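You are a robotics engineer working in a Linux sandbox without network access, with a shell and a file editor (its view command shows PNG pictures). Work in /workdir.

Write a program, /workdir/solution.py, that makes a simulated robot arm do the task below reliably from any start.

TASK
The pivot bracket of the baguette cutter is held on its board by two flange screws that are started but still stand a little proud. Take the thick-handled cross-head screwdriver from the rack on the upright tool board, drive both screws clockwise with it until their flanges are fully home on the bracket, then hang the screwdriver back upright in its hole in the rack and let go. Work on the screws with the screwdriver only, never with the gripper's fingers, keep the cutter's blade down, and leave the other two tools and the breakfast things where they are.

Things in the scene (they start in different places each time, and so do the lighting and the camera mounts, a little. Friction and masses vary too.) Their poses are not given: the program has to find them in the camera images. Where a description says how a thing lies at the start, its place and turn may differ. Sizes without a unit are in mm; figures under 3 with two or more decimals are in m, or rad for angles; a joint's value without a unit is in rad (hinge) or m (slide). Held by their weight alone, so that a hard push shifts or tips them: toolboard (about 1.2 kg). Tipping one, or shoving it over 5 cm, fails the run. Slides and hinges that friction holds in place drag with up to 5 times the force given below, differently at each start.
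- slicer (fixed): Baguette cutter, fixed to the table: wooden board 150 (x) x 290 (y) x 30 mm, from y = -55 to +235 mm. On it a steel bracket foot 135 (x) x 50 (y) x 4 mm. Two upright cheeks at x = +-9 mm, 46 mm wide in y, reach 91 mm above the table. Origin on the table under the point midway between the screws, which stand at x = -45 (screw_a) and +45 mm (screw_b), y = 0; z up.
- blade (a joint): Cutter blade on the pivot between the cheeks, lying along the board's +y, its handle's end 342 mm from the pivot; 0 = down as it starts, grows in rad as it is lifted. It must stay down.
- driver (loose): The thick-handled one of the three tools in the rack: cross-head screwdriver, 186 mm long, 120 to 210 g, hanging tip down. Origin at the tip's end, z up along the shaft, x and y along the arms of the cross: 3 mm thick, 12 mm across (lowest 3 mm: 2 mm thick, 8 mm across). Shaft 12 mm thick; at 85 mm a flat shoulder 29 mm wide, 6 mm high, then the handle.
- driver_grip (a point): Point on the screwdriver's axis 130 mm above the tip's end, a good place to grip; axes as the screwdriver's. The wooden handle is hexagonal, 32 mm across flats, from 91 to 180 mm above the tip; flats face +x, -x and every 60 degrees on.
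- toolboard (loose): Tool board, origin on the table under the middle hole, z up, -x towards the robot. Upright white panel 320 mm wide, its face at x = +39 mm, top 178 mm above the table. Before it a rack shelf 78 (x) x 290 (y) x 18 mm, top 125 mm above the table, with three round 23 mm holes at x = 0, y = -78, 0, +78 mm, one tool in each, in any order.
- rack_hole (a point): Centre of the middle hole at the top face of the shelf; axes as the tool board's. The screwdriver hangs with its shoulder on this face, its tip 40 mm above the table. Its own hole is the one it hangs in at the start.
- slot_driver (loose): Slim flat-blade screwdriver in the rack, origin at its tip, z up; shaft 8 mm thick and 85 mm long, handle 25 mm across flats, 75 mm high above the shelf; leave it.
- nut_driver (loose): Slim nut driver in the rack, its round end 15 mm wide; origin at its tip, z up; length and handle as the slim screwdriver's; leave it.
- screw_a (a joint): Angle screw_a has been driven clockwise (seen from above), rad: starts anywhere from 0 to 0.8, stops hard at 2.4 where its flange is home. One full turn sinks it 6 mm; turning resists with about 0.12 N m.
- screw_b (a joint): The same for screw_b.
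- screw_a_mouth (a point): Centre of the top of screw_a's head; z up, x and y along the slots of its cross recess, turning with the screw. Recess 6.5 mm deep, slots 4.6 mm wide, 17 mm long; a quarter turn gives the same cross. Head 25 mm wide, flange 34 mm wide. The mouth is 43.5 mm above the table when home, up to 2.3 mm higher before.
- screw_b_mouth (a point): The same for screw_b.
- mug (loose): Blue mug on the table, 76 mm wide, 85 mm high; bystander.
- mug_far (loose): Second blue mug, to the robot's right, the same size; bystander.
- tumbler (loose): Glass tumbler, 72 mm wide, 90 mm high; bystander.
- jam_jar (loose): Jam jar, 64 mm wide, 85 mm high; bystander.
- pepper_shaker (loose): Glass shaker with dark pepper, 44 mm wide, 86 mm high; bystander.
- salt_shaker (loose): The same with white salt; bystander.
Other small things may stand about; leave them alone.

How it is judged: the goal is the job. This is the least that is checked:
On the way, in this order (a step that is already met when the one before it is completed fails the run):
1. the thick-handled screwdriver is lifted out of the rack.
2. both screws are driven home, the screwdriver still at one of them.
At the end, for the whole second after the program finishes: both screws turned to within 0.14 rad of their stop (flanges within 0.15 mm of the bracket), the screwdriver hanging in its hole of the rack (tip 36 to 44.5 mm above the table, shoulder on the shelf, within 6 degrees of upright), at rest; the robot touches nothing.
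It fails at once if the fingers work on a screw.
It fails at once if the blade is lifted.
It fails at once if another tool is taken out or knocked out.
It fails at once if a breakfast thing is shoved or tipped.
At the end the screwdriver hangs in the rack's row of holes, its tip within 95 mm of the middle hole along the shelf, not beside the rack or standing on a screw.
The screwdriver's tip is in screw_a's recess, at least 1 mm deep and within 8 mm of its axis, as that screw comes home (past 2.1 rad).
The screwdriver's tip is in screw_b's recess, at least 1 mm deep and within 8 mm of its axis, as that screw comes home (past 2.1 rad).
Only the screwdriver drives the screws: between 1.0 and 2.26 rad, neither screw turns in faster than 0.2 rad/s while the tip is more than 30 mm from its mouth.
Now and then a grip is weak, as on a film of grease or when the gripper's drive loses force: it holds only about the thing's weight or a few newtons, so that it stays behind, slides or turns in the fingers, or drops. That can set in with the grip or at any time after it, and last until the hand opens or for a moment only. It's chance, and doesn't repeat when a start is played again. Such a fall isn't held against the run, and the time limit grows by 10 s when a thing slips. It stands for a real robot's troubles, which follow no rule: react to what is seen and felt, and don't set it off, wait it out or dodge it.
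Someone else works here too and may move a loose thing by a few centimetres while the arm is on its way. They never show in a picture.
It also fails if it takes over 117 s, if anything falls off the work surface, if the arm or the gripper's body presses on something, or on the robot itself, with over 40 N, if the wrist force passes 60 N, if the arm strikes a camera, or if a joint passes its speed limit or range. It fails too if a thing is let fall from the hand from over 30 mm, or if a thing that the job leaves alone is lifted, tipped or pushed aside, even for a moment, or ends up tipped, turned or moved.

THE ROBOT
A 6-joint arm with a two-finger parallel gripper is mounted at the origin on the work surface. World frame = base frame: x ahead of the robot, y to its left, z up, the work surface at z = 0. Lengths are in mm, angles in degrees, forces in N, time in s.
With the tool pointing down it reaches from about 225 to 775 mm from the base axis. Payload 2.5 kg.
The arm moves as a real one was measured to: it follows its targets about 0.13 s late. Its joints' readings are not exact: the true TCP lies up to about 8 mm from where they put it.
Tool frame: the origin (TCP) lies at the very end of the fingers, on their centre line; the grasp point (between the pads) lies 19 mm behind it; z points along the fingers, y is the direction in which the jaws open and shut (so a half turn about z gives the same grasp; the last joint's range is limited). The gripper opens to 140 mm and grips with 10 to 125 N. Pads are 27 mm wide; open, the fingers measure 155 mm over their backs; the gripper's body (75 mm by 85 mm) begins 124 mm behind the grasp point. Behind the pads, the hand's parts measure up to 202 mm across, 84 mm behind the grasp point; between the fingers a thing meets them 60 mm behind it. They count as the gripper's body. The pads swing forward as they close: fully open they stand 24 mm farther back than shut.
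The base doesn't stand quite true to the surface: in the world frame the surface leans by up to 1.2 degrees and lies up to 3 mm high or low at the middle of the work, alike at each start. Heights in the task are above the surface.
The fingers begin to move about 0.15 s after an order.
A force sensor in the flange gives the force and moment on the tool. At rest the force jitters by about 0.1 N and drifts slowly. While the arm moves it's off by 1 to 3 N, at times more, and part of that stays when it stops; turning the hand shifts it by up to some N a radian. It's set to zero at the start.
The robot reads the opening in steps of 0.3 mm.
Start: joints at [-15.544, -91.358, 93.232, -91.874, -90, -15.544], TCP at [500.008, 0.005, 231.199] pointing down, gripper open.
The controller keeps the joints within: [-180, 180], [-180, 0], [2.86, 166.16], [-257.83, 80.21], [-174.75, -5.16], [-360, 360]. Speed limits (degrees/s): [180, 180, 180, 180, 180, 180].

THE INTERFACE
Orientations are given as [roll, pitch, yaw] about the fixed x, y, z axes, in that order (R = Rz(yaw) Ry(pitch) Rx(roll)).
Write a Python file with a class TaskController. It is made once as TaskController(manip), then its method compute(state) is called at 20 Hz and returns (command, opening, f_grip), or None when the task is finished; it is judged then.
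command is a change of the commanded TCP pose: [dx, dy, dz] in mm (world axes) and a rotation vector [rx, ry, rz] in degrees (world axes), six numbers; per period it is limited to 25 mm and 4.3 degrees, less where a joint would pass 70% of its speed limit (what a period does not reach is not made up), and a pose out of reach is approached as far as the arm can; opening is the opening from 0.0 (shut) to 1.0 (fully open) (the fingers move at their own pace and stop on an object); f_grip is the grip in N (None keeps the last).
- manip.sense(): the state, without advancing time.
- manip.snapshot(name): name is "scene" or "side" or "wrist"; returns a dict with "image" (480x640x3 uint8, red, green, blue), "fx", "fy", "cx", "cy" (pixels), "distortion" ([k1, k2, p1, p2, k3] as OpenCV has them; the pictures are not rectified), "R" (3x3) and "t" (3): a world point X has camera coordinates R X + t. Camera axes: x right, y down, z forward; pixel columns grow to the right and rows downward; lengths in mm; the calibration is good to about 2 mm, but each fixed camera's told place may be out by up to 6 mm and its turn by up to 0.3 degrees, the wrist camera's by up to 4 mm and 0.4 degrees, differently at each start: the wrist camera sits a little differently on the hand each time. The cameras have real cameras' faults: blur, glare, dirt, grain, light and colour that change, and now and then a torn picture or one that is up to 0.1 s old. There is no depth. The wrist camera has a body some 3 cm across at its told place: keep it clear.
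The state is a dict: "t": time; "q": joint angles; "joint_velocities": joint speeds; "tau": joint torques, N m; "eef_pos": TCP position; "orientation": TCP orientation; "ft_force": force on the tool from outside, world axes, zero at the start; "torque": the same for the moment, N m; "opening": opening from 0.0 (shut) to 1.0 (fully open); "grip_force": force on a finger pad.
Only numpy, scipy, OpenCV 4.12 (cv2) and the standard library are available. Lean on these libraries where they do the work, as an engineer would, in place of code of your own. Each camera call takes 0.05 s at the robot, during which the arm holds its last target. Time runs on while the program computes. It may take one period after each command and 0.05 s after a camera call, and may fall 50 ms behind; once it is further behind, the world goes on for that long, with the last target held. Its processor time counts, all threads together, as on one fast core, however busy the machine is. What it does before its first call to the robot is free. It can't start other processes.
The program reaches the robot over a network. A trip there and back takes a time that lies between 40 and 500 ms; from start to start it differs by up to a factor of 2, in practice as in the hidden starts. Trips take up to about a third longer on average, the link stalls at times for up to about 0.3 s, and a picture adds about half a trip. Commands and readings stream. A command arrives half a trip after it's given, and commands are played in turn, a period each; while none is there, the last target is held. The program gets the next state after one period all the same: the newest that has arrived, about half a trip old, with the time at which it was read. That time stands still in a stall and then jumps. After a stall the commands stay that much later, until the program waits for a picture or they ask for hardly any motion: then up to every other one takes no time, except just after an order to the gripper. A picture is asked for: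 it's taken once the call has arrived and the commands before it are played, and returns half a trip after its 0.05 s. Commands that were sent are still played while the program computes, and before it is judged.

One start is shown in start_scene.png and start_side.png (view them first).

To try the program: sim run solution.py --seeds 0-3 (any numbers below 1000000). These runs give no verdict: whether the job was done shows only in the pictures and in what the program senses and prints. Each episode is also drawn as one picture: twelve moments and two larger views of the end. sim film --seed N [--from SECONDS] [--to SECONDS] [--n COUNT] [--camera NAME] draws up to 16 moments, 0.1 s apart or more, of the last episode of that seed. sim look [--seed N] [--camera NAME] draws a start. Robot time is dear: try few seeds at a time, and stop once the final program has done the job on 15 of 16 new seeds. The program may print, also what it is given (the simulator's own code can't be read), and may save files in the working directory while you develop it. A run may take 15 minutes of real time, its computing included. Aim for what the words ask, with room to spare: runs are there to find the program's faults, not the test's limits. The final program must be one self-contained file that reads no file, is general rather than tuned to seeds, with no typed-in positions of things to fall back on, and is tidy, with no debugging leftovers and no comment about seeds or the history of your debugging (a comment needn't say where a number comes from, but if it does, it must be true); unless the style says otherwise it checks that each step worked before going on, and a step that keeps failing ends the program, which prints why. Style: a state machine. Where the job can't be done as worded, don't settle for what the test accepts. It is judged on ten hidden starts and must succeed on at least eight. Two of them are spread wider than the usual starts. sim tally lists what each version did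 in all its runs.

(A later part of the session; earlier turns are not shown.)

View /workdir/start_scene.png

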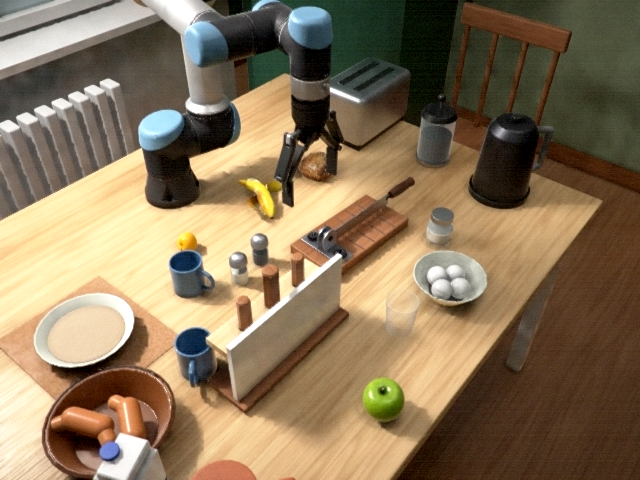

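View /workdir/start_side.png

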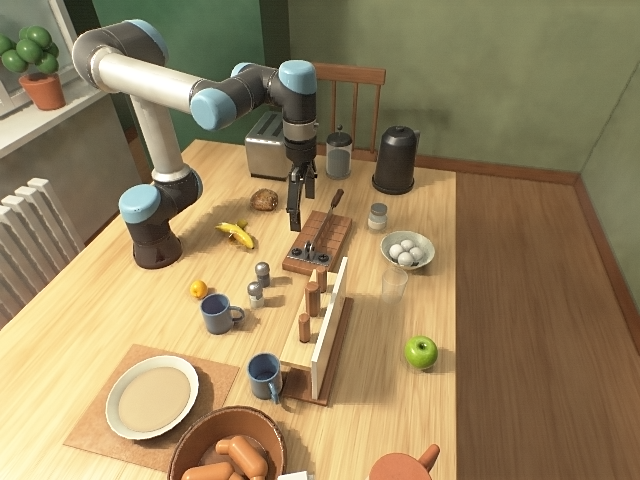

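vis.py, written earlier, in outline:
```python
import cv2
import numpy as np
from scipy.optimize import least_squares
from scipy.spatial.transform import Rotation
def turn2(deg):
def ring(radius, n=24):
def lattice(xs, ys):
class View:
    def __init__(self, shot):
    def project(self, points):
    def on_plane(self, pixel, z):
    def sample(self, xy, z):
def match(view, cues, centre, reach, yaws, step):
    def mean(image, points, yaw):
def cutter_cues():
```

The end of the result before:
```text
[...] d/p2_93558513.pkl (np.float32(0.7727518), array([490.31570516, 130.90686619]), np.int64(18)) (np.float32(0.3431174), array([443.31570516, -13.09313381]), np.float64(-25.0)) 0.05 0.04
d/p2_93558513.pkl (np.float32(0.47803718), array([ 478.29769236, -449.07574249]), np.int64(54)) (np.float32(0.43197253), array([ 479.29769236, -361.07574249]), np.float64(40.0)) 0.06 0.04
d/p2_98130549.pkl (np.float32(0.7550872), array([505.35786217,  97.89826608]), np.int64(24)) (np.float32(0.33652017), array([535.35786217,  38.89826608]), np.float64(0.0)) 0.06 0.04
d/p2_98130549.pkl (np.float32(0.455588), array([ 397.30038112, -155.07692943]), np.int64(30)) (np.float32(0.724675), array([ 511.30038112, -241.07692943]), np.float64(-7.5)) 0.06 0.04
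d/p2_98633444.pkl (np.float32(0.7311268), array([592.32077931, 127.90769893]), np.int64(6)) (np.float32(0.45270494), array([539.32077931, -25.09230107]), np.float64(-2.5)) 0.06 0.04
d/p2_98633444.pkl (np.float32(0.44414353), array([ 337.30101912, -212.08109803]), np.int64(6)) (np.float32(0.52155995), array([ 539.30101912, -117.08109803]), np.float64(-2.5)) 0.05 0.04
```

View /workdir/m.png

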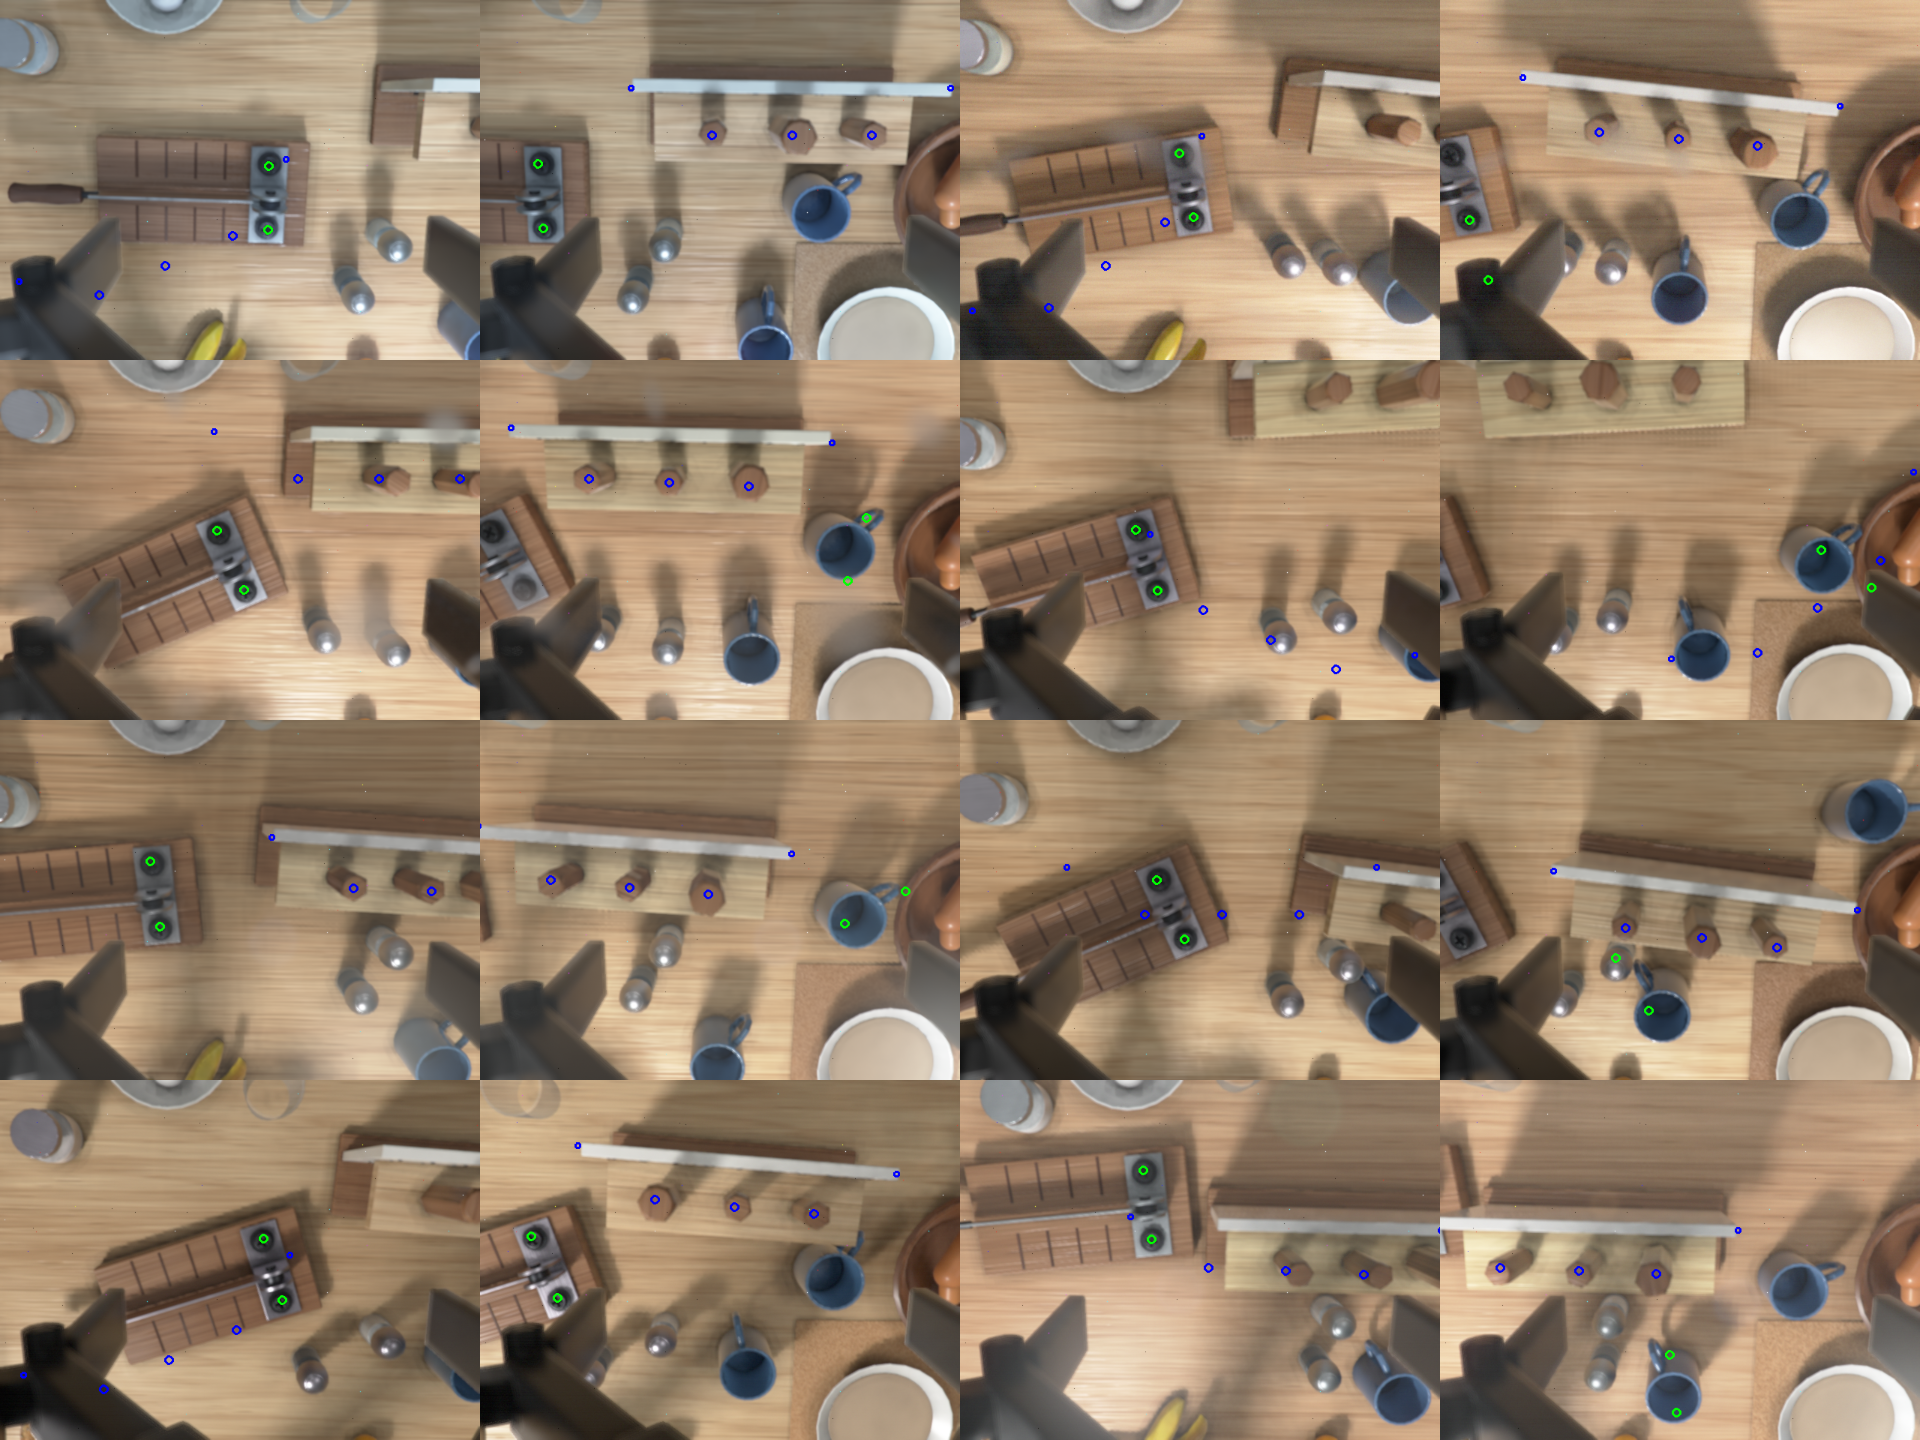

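```bash
cd /workdir; cat vis.py > probe3.py; cat >> probe3.py <<'E'
import pickle
np.set_printoptions(precision=2,suppress=True,linewidth=160)
class TaskController:
    def __init__(s,m):
        s.m=m; s.g=s.run(); next(s.g); s.rec=[]; s.log=[]
    def compute(s,st):
        s.log.append(st)
        try: return s.g.send(st)
        except StopIteration: return None
    def snap(s,tag,n='wrist'):
        d=s.m.snapshot(n); d['st']=s.m.sense(); d['tag']=tag; s.rec.append(d); return View(d)
    def go(s,p,yaw,op=1.0):
        d=np.r_[np.array(p)-s.p,0,0,yaw-s.yaw]; s.p=np.array(p,float); s.yaw=yaw
        n=int(max(10,np.linalg.norm(d[:3])/12,abs(d[5])/2.7))
        u=np.linspace(0,1,n+1); u=u*u*(3-2*u)
        for i in range(n):
            s.st=yield (d*(u[i+1]-u[i]),op,None)
        for i in range(8):
            s.st=yield (np.zeros(6),op,None)
    def run(s):
        s.st=yield
        s.p=s.st['eef_pos'].copy(); s.yaw=0
        yield from s.go([570,50,420],0); v=s.snap('s1')
        a=match(v,cutter_cues(),v.on_plane((320,200),40)[:2],280,np.arange(-60,61,6),3)
        for y in (-60,0,60):
            yield from s.go([*a[1],200],y); s.snap('cal')
        yield from s.go([600,-200,440],0); v=s.snap('s2')
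        b=match(v,board_cues(),v.on_plane((320,200),150)[:2],240,np.arange(-45,46,2.5),4)
        for y in HOLES_Y:
            yield from s.go([*(b[1]+turn2(b[2])@[-70,y-18]),260],b[2]); s.snap('h')
        f='d/p3_%08d.pkl'%np.random.default_rng(int(s.rec[0]['image'].sum())).integers(1e8); print(f,a,b)
        pickle.dump((s.rec,a,b,s.log),open(f,'wb'))
E
sim run probe3.py --seeds 1-6 | grep -v drawn; cat > t2.py <<'E'
from vis import *
import pickle,glob,time
rows=[]
for f in sorted(glob.glob('d/p3*')):
  r,a,b,log=pickle.load(open(f,'rb')); ims=[]
  for d in r:
    v=View(d); v.log=d['image'].astype(np.float32)
    ax=np.arange(-100,100)
    g=np.stack(np.meshgrid(ax,ax,indexing='ij'),-1)
    if d['tag']=='cal':
      for x in(-45,45): ims.append(np.nan_to_num(v.sample(a[1]+turn2(a[2])@[x,0]-g*.27,45)/255)**.7*255)
    if d['tag']=='h':
      ims.append(np.nan_to_num(v.sample(v.eye[:2]-g*.35,220)))
  rows.append(np.hstack(ims))
cv2.imwrite('m.png',np.vstack(rows)[...,::-1].astype(np.uint8))
E
python3 t2.py
```

View /workdir/m.png

```text
seed 1: ran (14.95 s, 0.07 s of it while the program computed)
  peaks (forces smoothed over 0.04 s; joint_speed as a share of its limit): {'wrist_N': 1.71, 'joint_speed': 0.49}
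  printed:
    d/p3_22265117.pkl (np.float32(0.79226726), array([559.53, 115.91]), np.int64(6)) (np.float32(0.8178942), array([ 645.54, -245.68]), np.float64(5.0))
seed 2: ran (14.87 s, 0.07 s of it while the program computed)
  peaks (forces smoothed over 0.04 s; joint_speed as a share of its limit): {'wrist_N': 1.76, 'joint_speed': 0.64}
  printed:
    d/p3_98826867.pkl (np.float32(0.7461185), array([526.5, 172.9]), np.int64(6)) (np.float32(0.6870023), array([ 561.52, -125.67]), np.float64(-2.5))
seed 3: ran (16.3 s, 0.07 s of it while the program computed)
  peaks (forces smoothed over 0.04 s; joint_speed as a share of its limit): {'wrist_N': 2.15, 'joint_speed': 0.51}
  printed:
    d/p3_90154207.pkl (np.float32(0.7546183), array([505.53,  97.91]), np.int64(24)) (np.float32(0.6818547), array([ 513.55, -237.68]), np.float64(-7.5))
seed 4: ran (14.97 s, 0.07 s of it while the program computed)
  peaks (forces smoothed over 0.04 s; joint_speed as a share of its limit): {'wrist_N': 1.92, 'joint_speed': 0.48}
  printed:
    d/p3_42646195.pkl (np.float32(0.7689953), array([490.48, 130.92]), np.int64(18)) (np.float32(0.62493527), array([ 693.52, -145.67]), np.float64(2.5))
seed 5: ran (15.83 s, 0.06 s of it while the program computed)
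  peaks (forces smoothed over 0.04 s; joint_speed as a share of its limit): {'wrist_N': 2.46, 'joint_speed': 0.52}
  printed:
    d/p3_33964287.pkl (np.float32(0.8277092), array([505.61,  13.75]), np.int64(18)) (np.float32(0.7470816), array([ 601.54, -237.67]), np.float64(-5.0))
seed 6: ran (14.76 s, 0.06 s of it while the program computed)
  peaks (forces smoothed over 0.04 s; joint_speed as a share of its limit): {'wrist_N': 1.74, 'joint_speed': 0.51}
  printed:
    d/p3_62340168.pkl (np.float32(0.7278385), array([511.46,  76.93]), np.int64(12)) (np.float32(0.698265), array([ 593.55, -209.68]), np.float64(-5.0))
6 run
```

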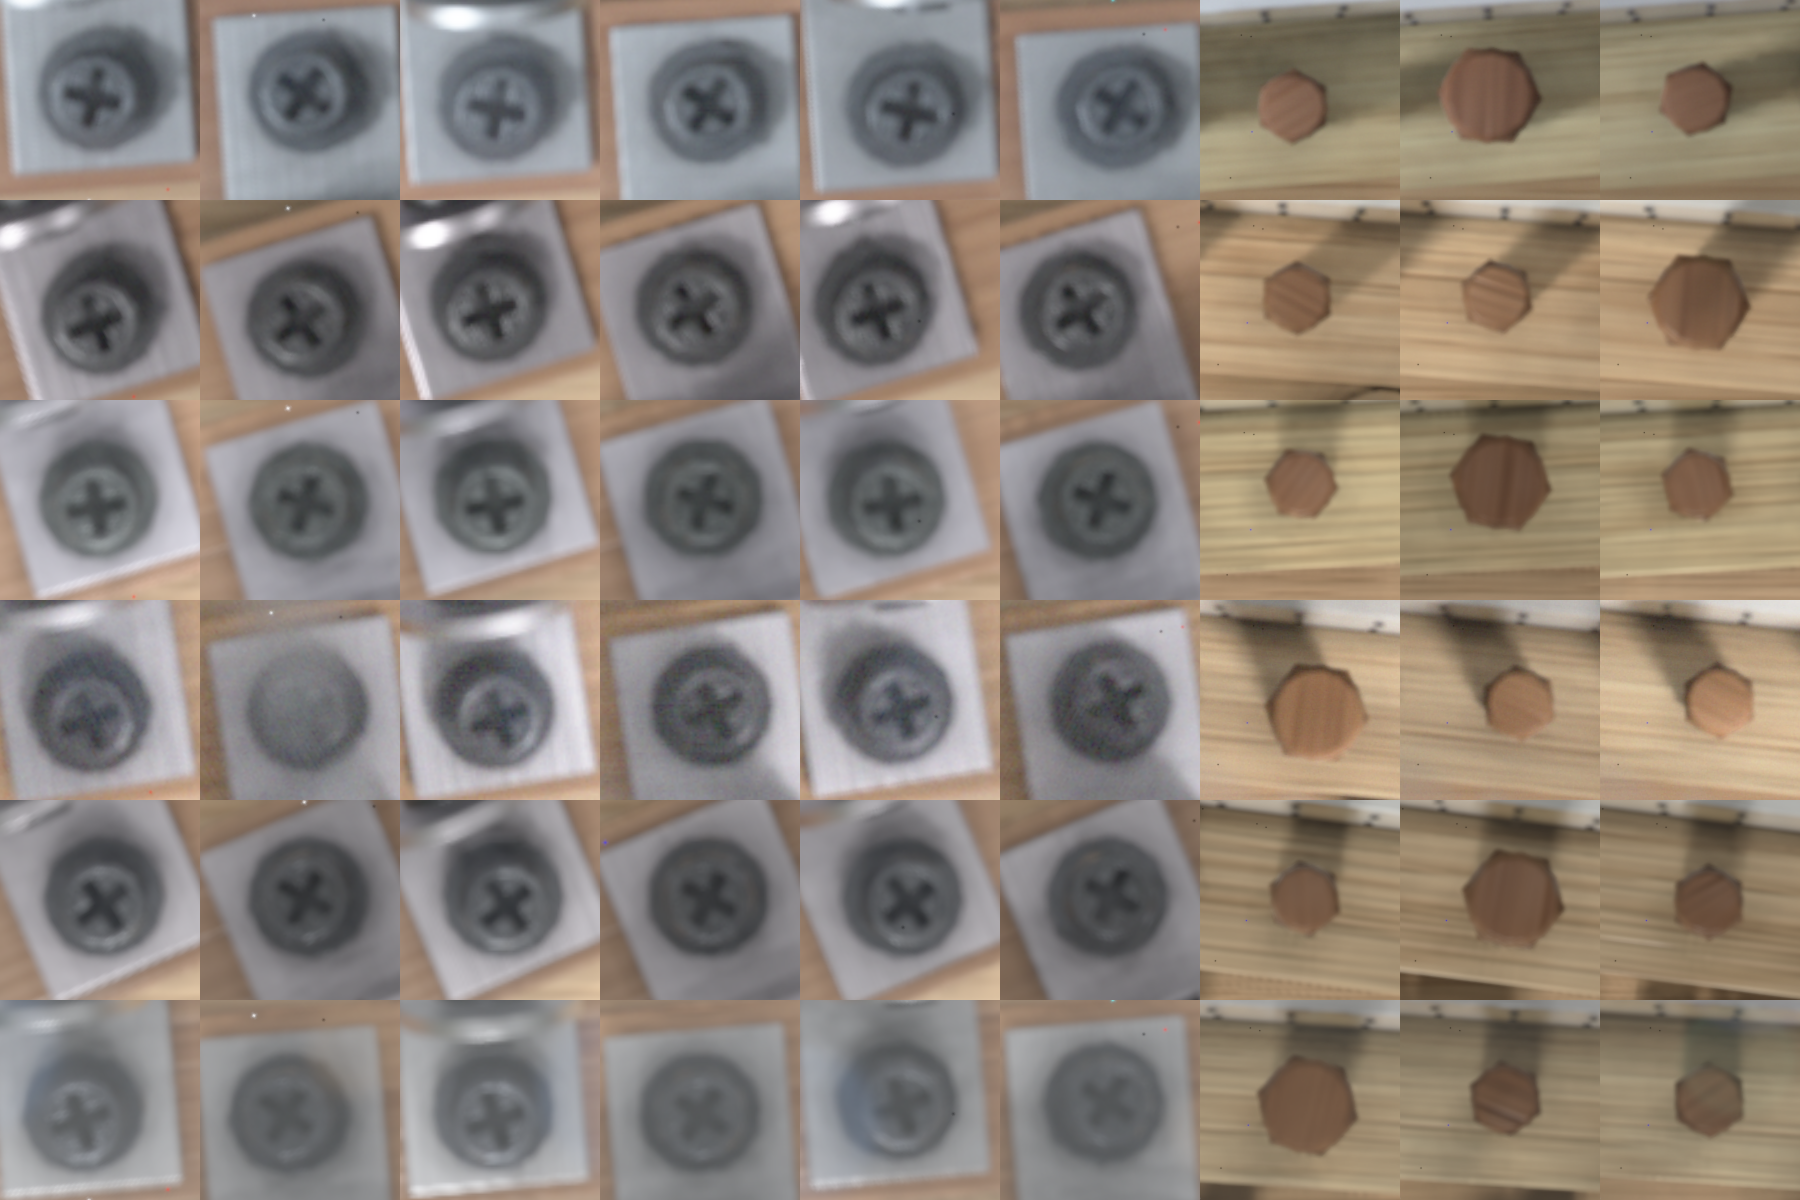

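```bash
cd /workdir; cat > vis.py <<'E'
import cv2
import numpy as np
from scipy.optimize import least_squares, minimize
from scipy.spatial.transform import Rotation

cv2.setNumThreads(1)
SCREW_X=45.; MOUTH_Z=45.; FOOT_Z=34.; SHELF_Z=125.; PANEL_Z=178.; PANEL_X=45.; HOLES_Y=(-78.,0.,78.)
BRIGHT=np.array([1,1,1],np.float32)/3; WARM=np.array([1,0,-1],np.float32); RED=np.array([1,-1,0],np.float32)
HANDLE=RED-0.25*BRIGHT

def turn(deg):
    return Rotation.from_euler("z", deg, degrees=True).as_matrix()

def ring(radius, z, n=24):
    a = np.arange(n) * 2 * np.pi / n
    return np.c_[radius * np.cos(a), radius * np.sin(a), np.full(n, z)]

def lattice(xs, ys, z):
    return np.array([(x, y, z) for x in xs for y in ys], float)

def square(centre, reach, step, z):
    axis = np.arange(-round(reach / step), round(reach / step) + 1) * step
    return np.stack(np.meshgrid(centre[0] + axis, centre[1] + axis, [z], indexing="ij"), -1)[:, :, 0]

class View:
    def __init__(self, shot, hand, mount=np.zeros(3)):
        self.K = np.array([[shot["fx"], 0, shot["cx"]], [0, shot["fy"], shot["cy"]], [0, 0, 1]])
        self.dist = np.asarray(shot["distortion"], float)
        self.told_R = np.asarray(shot["R"], float)
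        self.told_eye = -self.told_R.T @ np.asarray(shot["t"], float)
        self.hand = hand
        self.log = np.log(cv2.medianBlur(shot["image"], 3).astype(np.float32) + 8)
        self.set_mount(mount)

    def set_mount(self, mount):
        self.eye = self.told_eye + self.hand @ [mount[0], mount[1], 0]
        self.R = self.told_R @ turn(mount[2])

    def project(self, points):
        cam = (np.asarray(points, float) - self.eye) @ self.R.T
        uv = cam[..., :2] / cam[..., 2:]
        r2 = (uv ** 2).sum(-1, keepdims=True)
        uv = uv * (1 + r2 * (self.dist[0] + r2 * self.dist[1]))
        return uv * self.K.diagonal()[:2] + self.K[:2, 2]

    def on_plane(self, pixel, z):
        uv = cv2.undistortPoints(np.array([[pixel]], float), self.K, self.dist).ravel()
        ray = self.R.T @ np.append(uv, 1)
        return self.eye + ray * (z - self.eye[2]) / ray[2]

    def sample(self, grid):
        return cv2.remap(self.log, self.project(grid).astype(np.float32), None, cv2.INTER_LINEAR, borderMode=cv2.BORDER_CONSTANT, borderValue=(np.nan,) * 3)

class Pattern:
    def __init__(self, cues):
        self.cues = cues
        self.points = np.vstack([p for c in cues for p in c[1:3]])
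        self.weights = np.zeros((len(cues), len(self.points), 3))
        k = 0
        for row, (colour, more, less, contrast) in zip(self.weights, cues):
            for points, sign in ((more, 1), (less, -1)):
                row[k:k + len(points)] = sign * colour / contrast / len(points)
                k += len(points)

    @staticmethod
    def merit(contrast):
        return np.nan_to_num(np.tanh(contrast) - 0.0)

    def score(self, view, pose):
        colours = view.sample((self.points @ turn(pose[3]).T + pose[:3])[None])[0]
        lost = np.isnan(colours[:, 0])
        contrast = np.einsum("cpk,pk->c", self.weights, np.nan_to_num(colours))
        contrast[self.weights[:, lost].any((1, 2))] = 0
        return self.merit(contrast).mean()

    def search(self, view, centre, reach, step, yaws, dz=0.0):
        pad = int(np.linalg.norm(self.points[:, :2], axis=1).max() / step) + 1
        reach = round(reach / step)
        n = 2 * reach + 1
        planes = {z: view.sample(square(centre, (reach + pad) * step, step, z + dz)) for z in set(self.points[:, 2])}
        maps = [[planes[points[0, 2]] @ (c[0] / c[3] / len(points)) for points in c[1:3]] for c in self.cues]
        def total(image, points, R):
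            return sum(image[i:i + n, j:j + n] for i, j in np.rint(points @ R[:2].T / step).astype(int) + pad)
        best, pose = -np.inf, None
        for yaw in yaws:
            R = turn(yaw)
            score = sum(self.merit(total(a, c[1], R) - total(b, c[2], R)) for c, (a, b) in zip(self.cues, maps))
            cell = np.unravel_index(np.argmax(score), score.shape)
            if score[cell] > best:
                best, pose = score[cell], np.r_[centre[:2] + (np.array(cell) - reach) * step, dz, yaw]
        return pose

    def polish(self, view, pose, steps):
        basis = np.diag(steps)[np.nonzero(steps)]
        simplex = np.vstack([np.zeros(len(basis)), np.eye(len(basis))])
        fit = minimize(lambda u: -self.score(view, pose + u @ basis), simplex[0], method="Nelder-Mead",
                       options={"initial_simplex": simplex, "xatol": 0.05, "fatol": 1e-3, "maxfev": 150})
        return pose + fit.x @ basis, -fit.fun

def cutter_pattern():
    cues = []
    for x in (-SCREW_X, SCREW_X):
        foot = np.vstack([lattice([x - 16, x + 16], [-19, 19], FOOT_Z), lattice([x], [-21, 21], FOOT_Z)])
        cues.append((BRIGHT, foot, ring(11, 42, 8) + (x, 0, 0), 0.4))
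        for y in (-1, 1):
            xs = [x - 15, x, x + 15]
            cues.append((WARM, lattice(xs, [33 * y], 30), lattice(xs, [19 * y], FOOT_Z), 0.3))
    cues.append((RED, lattice([-60, 60], [80, 140], 30), lattice([-90, 90], [80, 140], 0), 0.1))
    return Pattern(cues)

def board_pattern(m):
    cues = []
    for side in (-1, 1):
        for ys in (np.linspace(-150, -60, 4), np.linspace(-40, 40, 3), np.linspace(60, 150, 4)):
            cues.append((WARM, lattice([PANEL_X + side * (6 + m)], ys, PANEL_Z), lattice([PANEL_X + side * (6 - m)], ys, PANEL_Z), 0.25))
        xs = [PANEL_X - 2, PANEL_X + 2]
        cues.append((WARM, lattice(xs, [side * (160 + m)], PANEL_Z), lattice(xs, [side * (160 - m)], PANEL_Z), 0.25))
    for y in HOLES_Y:
        cues.append((HANDLE, ring(8, 197, 6) + (0, y, 0), lattice([-28], [y - 30, y + 30], SHELF_Z), 0.15))
    return Pattern(cues)

def hexagon_pattern(flats, z):
    cues = []
    along = np.array([-0.27, -0.22, -0.12, 0.12, 0.22, 0.27]) * flats
    for k in range(6):
        for half in (along[:3], along[3:]):
            R = turn(60 * k)
            cues.append((HANDLE, lattice([flats / 2 - 1], half, z) @ R.T, lattice([flats / 2 + 1], half, z) @ R.T, 0.15))
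    return Pattern(cues)

def find_cross(view, near, reach):
    step = 0.4
    patch = view.sample(square(near, reach + 10.4, step, near[2])) @ BRIGHT
    if np.isnan(patch).any():
        return None
    grid = square((0, 0), 10.4, step, 0)
    mask = (np.linalg.norm(grid, axis=-1) < 10.5).astype(np.float32)
    def template(angle):
        u = np.abs(grid @ turn(angle))
        depth = np.minimum(2.3 - u[..., :2].min(-1), 8.5 - u[..., :2].max(-1))
        return -np.tanh(depth / 1.1).astype(np.float32)
    angles = np.arange(0, 90, 6)
    scores = np.nan_to_num([cv2.matchTemplate(patch, template(a), cv2.TM_CCOEFF_NORMED, mask=mask) for a in angles],posinf=0)
    k, i, j = np.unravel_index(np.argmax(scores[:, 1:-1, 1:-1]), scores[:, 1:-1, 1:-1].shape)
    i, j = i + 1, j + 1
    def peak(a, b, c):
        return np.clip(0.5 * (a - c) / min(a - 2 * b + c, -1e-6), -1, 1)
    cell = np.array([i + peak(*scores[k, i - 1:i + 2, j]), j + peak(*scores[k, i, j - 1:j + 2])])
    angle = angles[k] + 6 * peak(*scores[np.arange(k - 1, k + 2) % len(angles), i, j])
    return np.r_[near[:2] + (cell - scores.shape[1] // 2) * step, near[2]], angle, scores[k, i, j]

def mouths(cutter):
    return cutter[:3] + np.outer([-SCREW_X, SCREW_X], turn(cutter[3])[:, 0]) + (0, 0, MOUTH_Z)

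def calibrate(sightings, cutter):
    def residuals(p):
        out = [p[4:] / (3, 3, 0.3), [p[2] / 8]]
        for view, k, pixel in sightings:
            view.set_mount(p[4:])
            out.append((view.project(mouths(p[:4])[k]) - pixel) / 0.4)
        return np.concatenate(out)
    fit = least_squares(residuals, np.r_[cutter, 0, 0, 0], loss="soft_l1", f_scale=2.0)
    return fit.x[:4], fit.x[4:], 0.4*np.linalg.norm(fit.fun[4:].reshape(-1, 2), axis=1)
E
cat > t3.py <<'E'
from vis import *
import pickle,glob,time
np.set_printoptions(precision=2,suppress=True,linewidth=160)
def V(d,m=np.zeros(3)): return View(d,Rotation.from_euler('xyz',d['st']['orientation'],degrees=True).as_matrix(),m)
C=cutter_pattern();B=board_pattern(4);BF=board_pattern(1.5);H=hexagon_pattern(32,220);S=hexagon_pattern(25,197)
rows=[]
for f in sorted(glob.glob('d/p3*')):
  r,a,b,log=pickle.load(open(f,'rb')); print(f)
  v=V(r[0]); c,s=C.polish(v,C.search(v,v.on_plane((320,200),40),280,3,np.arange(-60,61,6)),[2,2,0,2]); print('cutter',c,s)
  sg=[]; t=time.time()
  for d in r[1:4]:
    v=V(d)
    for k,m in enumerate(mouths(c)):
      p,ang,s=find_cross(v,m,9); print('  ',k,p,round(ang,1),round(s,2))
      if s>.5: sg.append((v,k,v.project(p)))
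  c,m,res=calibrate(sg,c); print(' cal',c,m,res,time.time()-t)
  v=V(r[4],m); t=time.time(); b,s=B.polish(v,B.search(v,v.on_plane((320,200),150),240,4,np.arange(-45,46,2.5)),[2,2,0,1]); print('board',b,s, BF.polish(v,b,[1,1,3,.5]),time.time()-t)
  ims=[]
  for d,y in zip(r[5:],HOLES_Y):
    v=V(d,m); p=b[:3]+turn(b[3])@[0,y,0]; t=time.time()
    o=[P.polish(v,P.search(v,p,12,.7,np.arange(-30,30,6)),[.5,.5,4,3]) for P in (H,S)]
    print('   hex',p,o[0][0],round(o[0][1],2),o[1][0],round(o[1][1],2),round(time.time()-t,2))
    v.log=d['image'].astype(np.float32)
    k=int(o[1][1]>o[0][1]); q=o[k][0]; im=np.nan_to_num(v.sample(square(q,30,.2,[220,197][k]+q[2]))).astype(np.uint8)
    cv2.polylines(im,[((ring([32,25][k]/3**.5,0,6)@turn(q[3]+30).T)[:,1::-1]/.2+150).astype(np.int32)],True,(0,255,0),1); ims.append(im)
  rows.append(np.hstack(ims))
cv2.imwrite('m.png',np.hstack([np.vstack(rows[:3]),np.vstack(rows[3:])])[...,::-1])
E
python3 t3.py
```

View /workdir/m.png

```text
d/p3_22265117.pkl
cutter [559.66 115.39   0.     7.33] 0.9022337654284421
   0 [515.38 113.16  45.  ] 78.3 0.89
   1 [606.02 119.67  45.  ] 56.4 0.91
   0 [512.23 112.26  45.  ] 79.3 0.87
   1 [602.95 118.48  45.  ] 56.5 0.9
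   0 [511.6  108.78  45.  ] 77.3 0.88
   1 [602.44 115.17  45.  ] 57.3 0.9
 cal [560.14 113.19   3.97   4.05] [ 1.78  2.27 -0.03] [0.16 0.11 0.23 0.   0.1  0.12] 0.26774168014526367
board [ 646.59 -245.63    0.      4.48] 0.9396251403233923 (array([ 646.6 , -244.48,    1.96,    4.32]), np.float64(0.850920400341369)) 0.05382418632507324
   hex [ 652.69 -323.39    0.  ] [ 654.83 -316.11   -1.39   12.37] 0.29 [ 652.53 -322.13   -1.64  -30.5 ] 0.83 0.02
   hex [ 646.59 -245.63    0.  ] [ 649.63 -243.37   -2.31   -3.66] 0.89 [ 649.37 -249.09    0.38   -6.11] 0.4 0.02
   hex [ 640.5  -167.87    0.  ] [ 635.35 -168.08  -11.78    1.92] 0.32 [ 641.53 -167.91   -2.71   19.43] 0.91 0.02
d/p3_33964287.pkl
cutter [505.54  14.59   0.    18.45] 0.9278154724055375
   0 [456.37   1.04  45.  ] 20.3 0.84
   1 [542.51  27.66  45.  ] 34.5 0.86
   0 [459.42   2.83  45.  ] 20.1 0.82
   1 [545.51  29.51  45.  ] 34.1 0.84
   0 [459.46   6.24  45.  ] 19.1 0.83
   1 [545.48  33.01  45.  ] 33.2 0.83
 cal [499.44  17.87   0.48  17.2 ] [-3.11 -1.67  0.03] [0.07 0.1  0.06 0.05 0.1  0.05] 0.25288963317871094
board [ 598.78 -234.88    0.     -4.32] 0.9106041862623308 (array([ 598.21, -233.57,   -1.25,   -4.49]), np.float64(0.8439862234115107)) 0.05457949638366699
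   hex [ 592.9  -312.66    0.  ] [ 591.1  -305.86    0.76   -4.65] 0.26 [ 593.11 -311.86   -5.7   -29.07] 0.72 0.02
   hex [ 598.78 -234.88    0.  ] [ 596.39 -227.85    0.66   -0.48] 0.3 [ 600.51 -233.9    -0.83  -19.6 ] 0.7 0.02
   hex [ 604.66 -157.1     0.  ] [ 605.1  -157.1    -4.93   -4.91] 0.78 [ 603.79 -162.22    3.78   -3.78] 0.37 0.02
d/p3_42646195.pkl
cutter [490.07 130.88   0.    12.74] 0.8697223206749083
   0 [445.69 118.03  45.  ] 10.3 0.88
   1 [532.46 143.57  45.  ] 72.6 0.91
   0 [446.42 118.47  45.  ] 11.2 0.88
   1 [533.08 143.64  45.  ] 73.6 0.87
   0 [446.61 119.08  45.  ] 10.4 0.89
   1 [533.27 144.51  45.  ] 73.1 0.93
 cal [489.22 131.55   1.37  16.31] [-0.81 -0.42  0.01] [0.15 0.13 0.17 0.17 0.05 0.05] 0.2511317729949951
board [ 696.33 -145.47    0.      2.82] 0.7998781048290976 (array([ 697.33, -143.37,   -2.07,    2.39]), np.float64(0.7508720472524476)) 0.055103302001953125
   hex [ 700.17 -223.38    0.  ] [ 697.05 -219.79  -12.63  -26.31] 0.29 [ 702.95 -223.09   -5.24   -6.82] 0.82 0.02
   hex [ 696.33 -145.47    0.  ] [ 699.44 -144.88   -6.89   -8.11] 0.92 [ 698.58 -150.29    0.11   -5.26] 0.38 0.02
   hex [692.5  -67.56   0.  ] [689.97 -60.33   2.5   13.26] 0.27 [695.67 -65.77  -3.57 -15.75] 0.78 0.02
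d/p3_62340168.pkl
cutter [511.14  76.62   0.    12.86] 0.8414008650697146
   0 [461.97  70.73  45.  ] 20.0 0.84
   1 [546.77  95.14  45.  ] 31.6 0.48
   0 [462.4  68.1  45. ] 20.0 0.87
   1 [552.56  82.83  45.  ] 24.7 0.79
   0 [464.74  67.35  45.  ] 19.9 0.87
   1 [554.73  81.97  45.  ] 28.2 0.78
 cal [509.39  77.09   5.19   9.22] [ 0.93 -1.29  0.01] [0.13 0.16 0.14 0.03 0.12] 0.25082874298095703
board [ 591.84 -212.2     0.     -6.15] 0.8729110419377129 (array([ 591.66, -212.97,    4.8 ,   -5.93]), np.float64(0.8006024660405745)) 0.0539402961730957
   hex [ 583.49 -289.75    0.  ] [ 583.82 -291.27   -1.14   -6.75] 0.8 [ 588.81 -289.28    3.78  -10.1 ] 0.38 0.02
   hex [ 591.84 -212.2     0.  ] [ 590.56 -208.43    3.82   -4.32] 0.27 [ 593.94 -215.      4.43  -25.53] 0.74 0.02
   hex [ 600.2  -134.65    0.  ] [ 597.9  -132.04    0.63   16.26] 0.26 [ 601.59 -137.33    5.36  -28.78] 0.76 0.02
d/p3_90154207.pkl
cutter [509.32  96.38   0.    22.18] 0.8733955776571901
   0 [463.17  79.05  45.  ] 37.9 0.88
   1 [547.3  114.96  45.  ] 62.0 0.91
   0 [462.94  77.93  45.  ] 37.8 0.89
   1 [546.98 113.87  45.  ] 63.1 0.92
   0 [463.75  77.27  45.  ] 36.9 0.9
   1 [547.74 113.07  45.  ] 62.0 0.89
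 cal [506.01  96.25   5.72  23.12] [-0.02 -0.02  0.  ] [0.07 0.1  0.08 0.01 0.09 0.07] 0.24775981903076172
board [ 513.55 -237.96    0.     -6.95] 0.8471101264851668 (array([ 513.15, -238.49,    2.07,   -7.17]), np.float64(0.7570416764425466)) 0.055541038513183594
   hex [ 504.1  -315.39    0.  ] [ 506.97 -310.7   -17.72   -4.3 ] 0.29 [ 504.47 -316.37    0.09  -21.62] 0.64 0.03
   hex [ 513.55 -237.96    0.  ] [ 514.22 -241.76   -1.77  -10.66] 0.8 [ 512.38 -247.53   -1.31   -5.31] 0.37 0.02
   hex [ 522.99 -160.53    0.  ] [ 519.32 -157.48    3.34   11.8 ] 0.23 [ 523.44 -163.18    0.92  -30.1 ] 0.66 0.02
d/p3_98826867.pkl
cutter [526.44 171.     0.     4.56] 0.8900356647465034
   0 [476.12 173.63  45.  ] 19.0 0.82
   1 [567.34 181.57  45.  ] 56.2 0.91
   0 [476.37 169.45  45.  ] 19.3 0.86
   1 [567.25 177.27  45.  ] 56.1 0.92
   0 [480.5  167.49  45.  ] 18.7 0.83
   1 [570.65 175.5   45.  ] 55.4 0.89
 cal [525.41 175.59   4.59   4.97] [ 2.64 -1.95  0.02] [0.31 0.42 0.17 0.15 0.51 0.47] 0.24922657012939453
board [ 564.82 -128.79    0.     -3.88] 0.8465408150788932 (array([ 563.25, -126.92,    0.72,   -3.78]), np.float64(0.7445429530740018)) 0.054625749588012695
   hex [ 559.53 -206.61    0.  ] [ 559.38 -203.85   -3.49  -14.68] 0.82 [ 557.59 -209.22    2.05  -12.69] 0.34 0.02
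   hex [ 564.82 -128.79    0.  ] [ 569.53 -130.3     2.     11.55] 0.28 [ 565.36 -125.39   -1.69  -22.3 ] 0.8 0.02
   hex [570.1  -50.97   0.  ] [571.6  -54.58   0.88  -3.22] 0.26 [568.04 -48.86  -0.17 -27.77] 0.73 0.02
```

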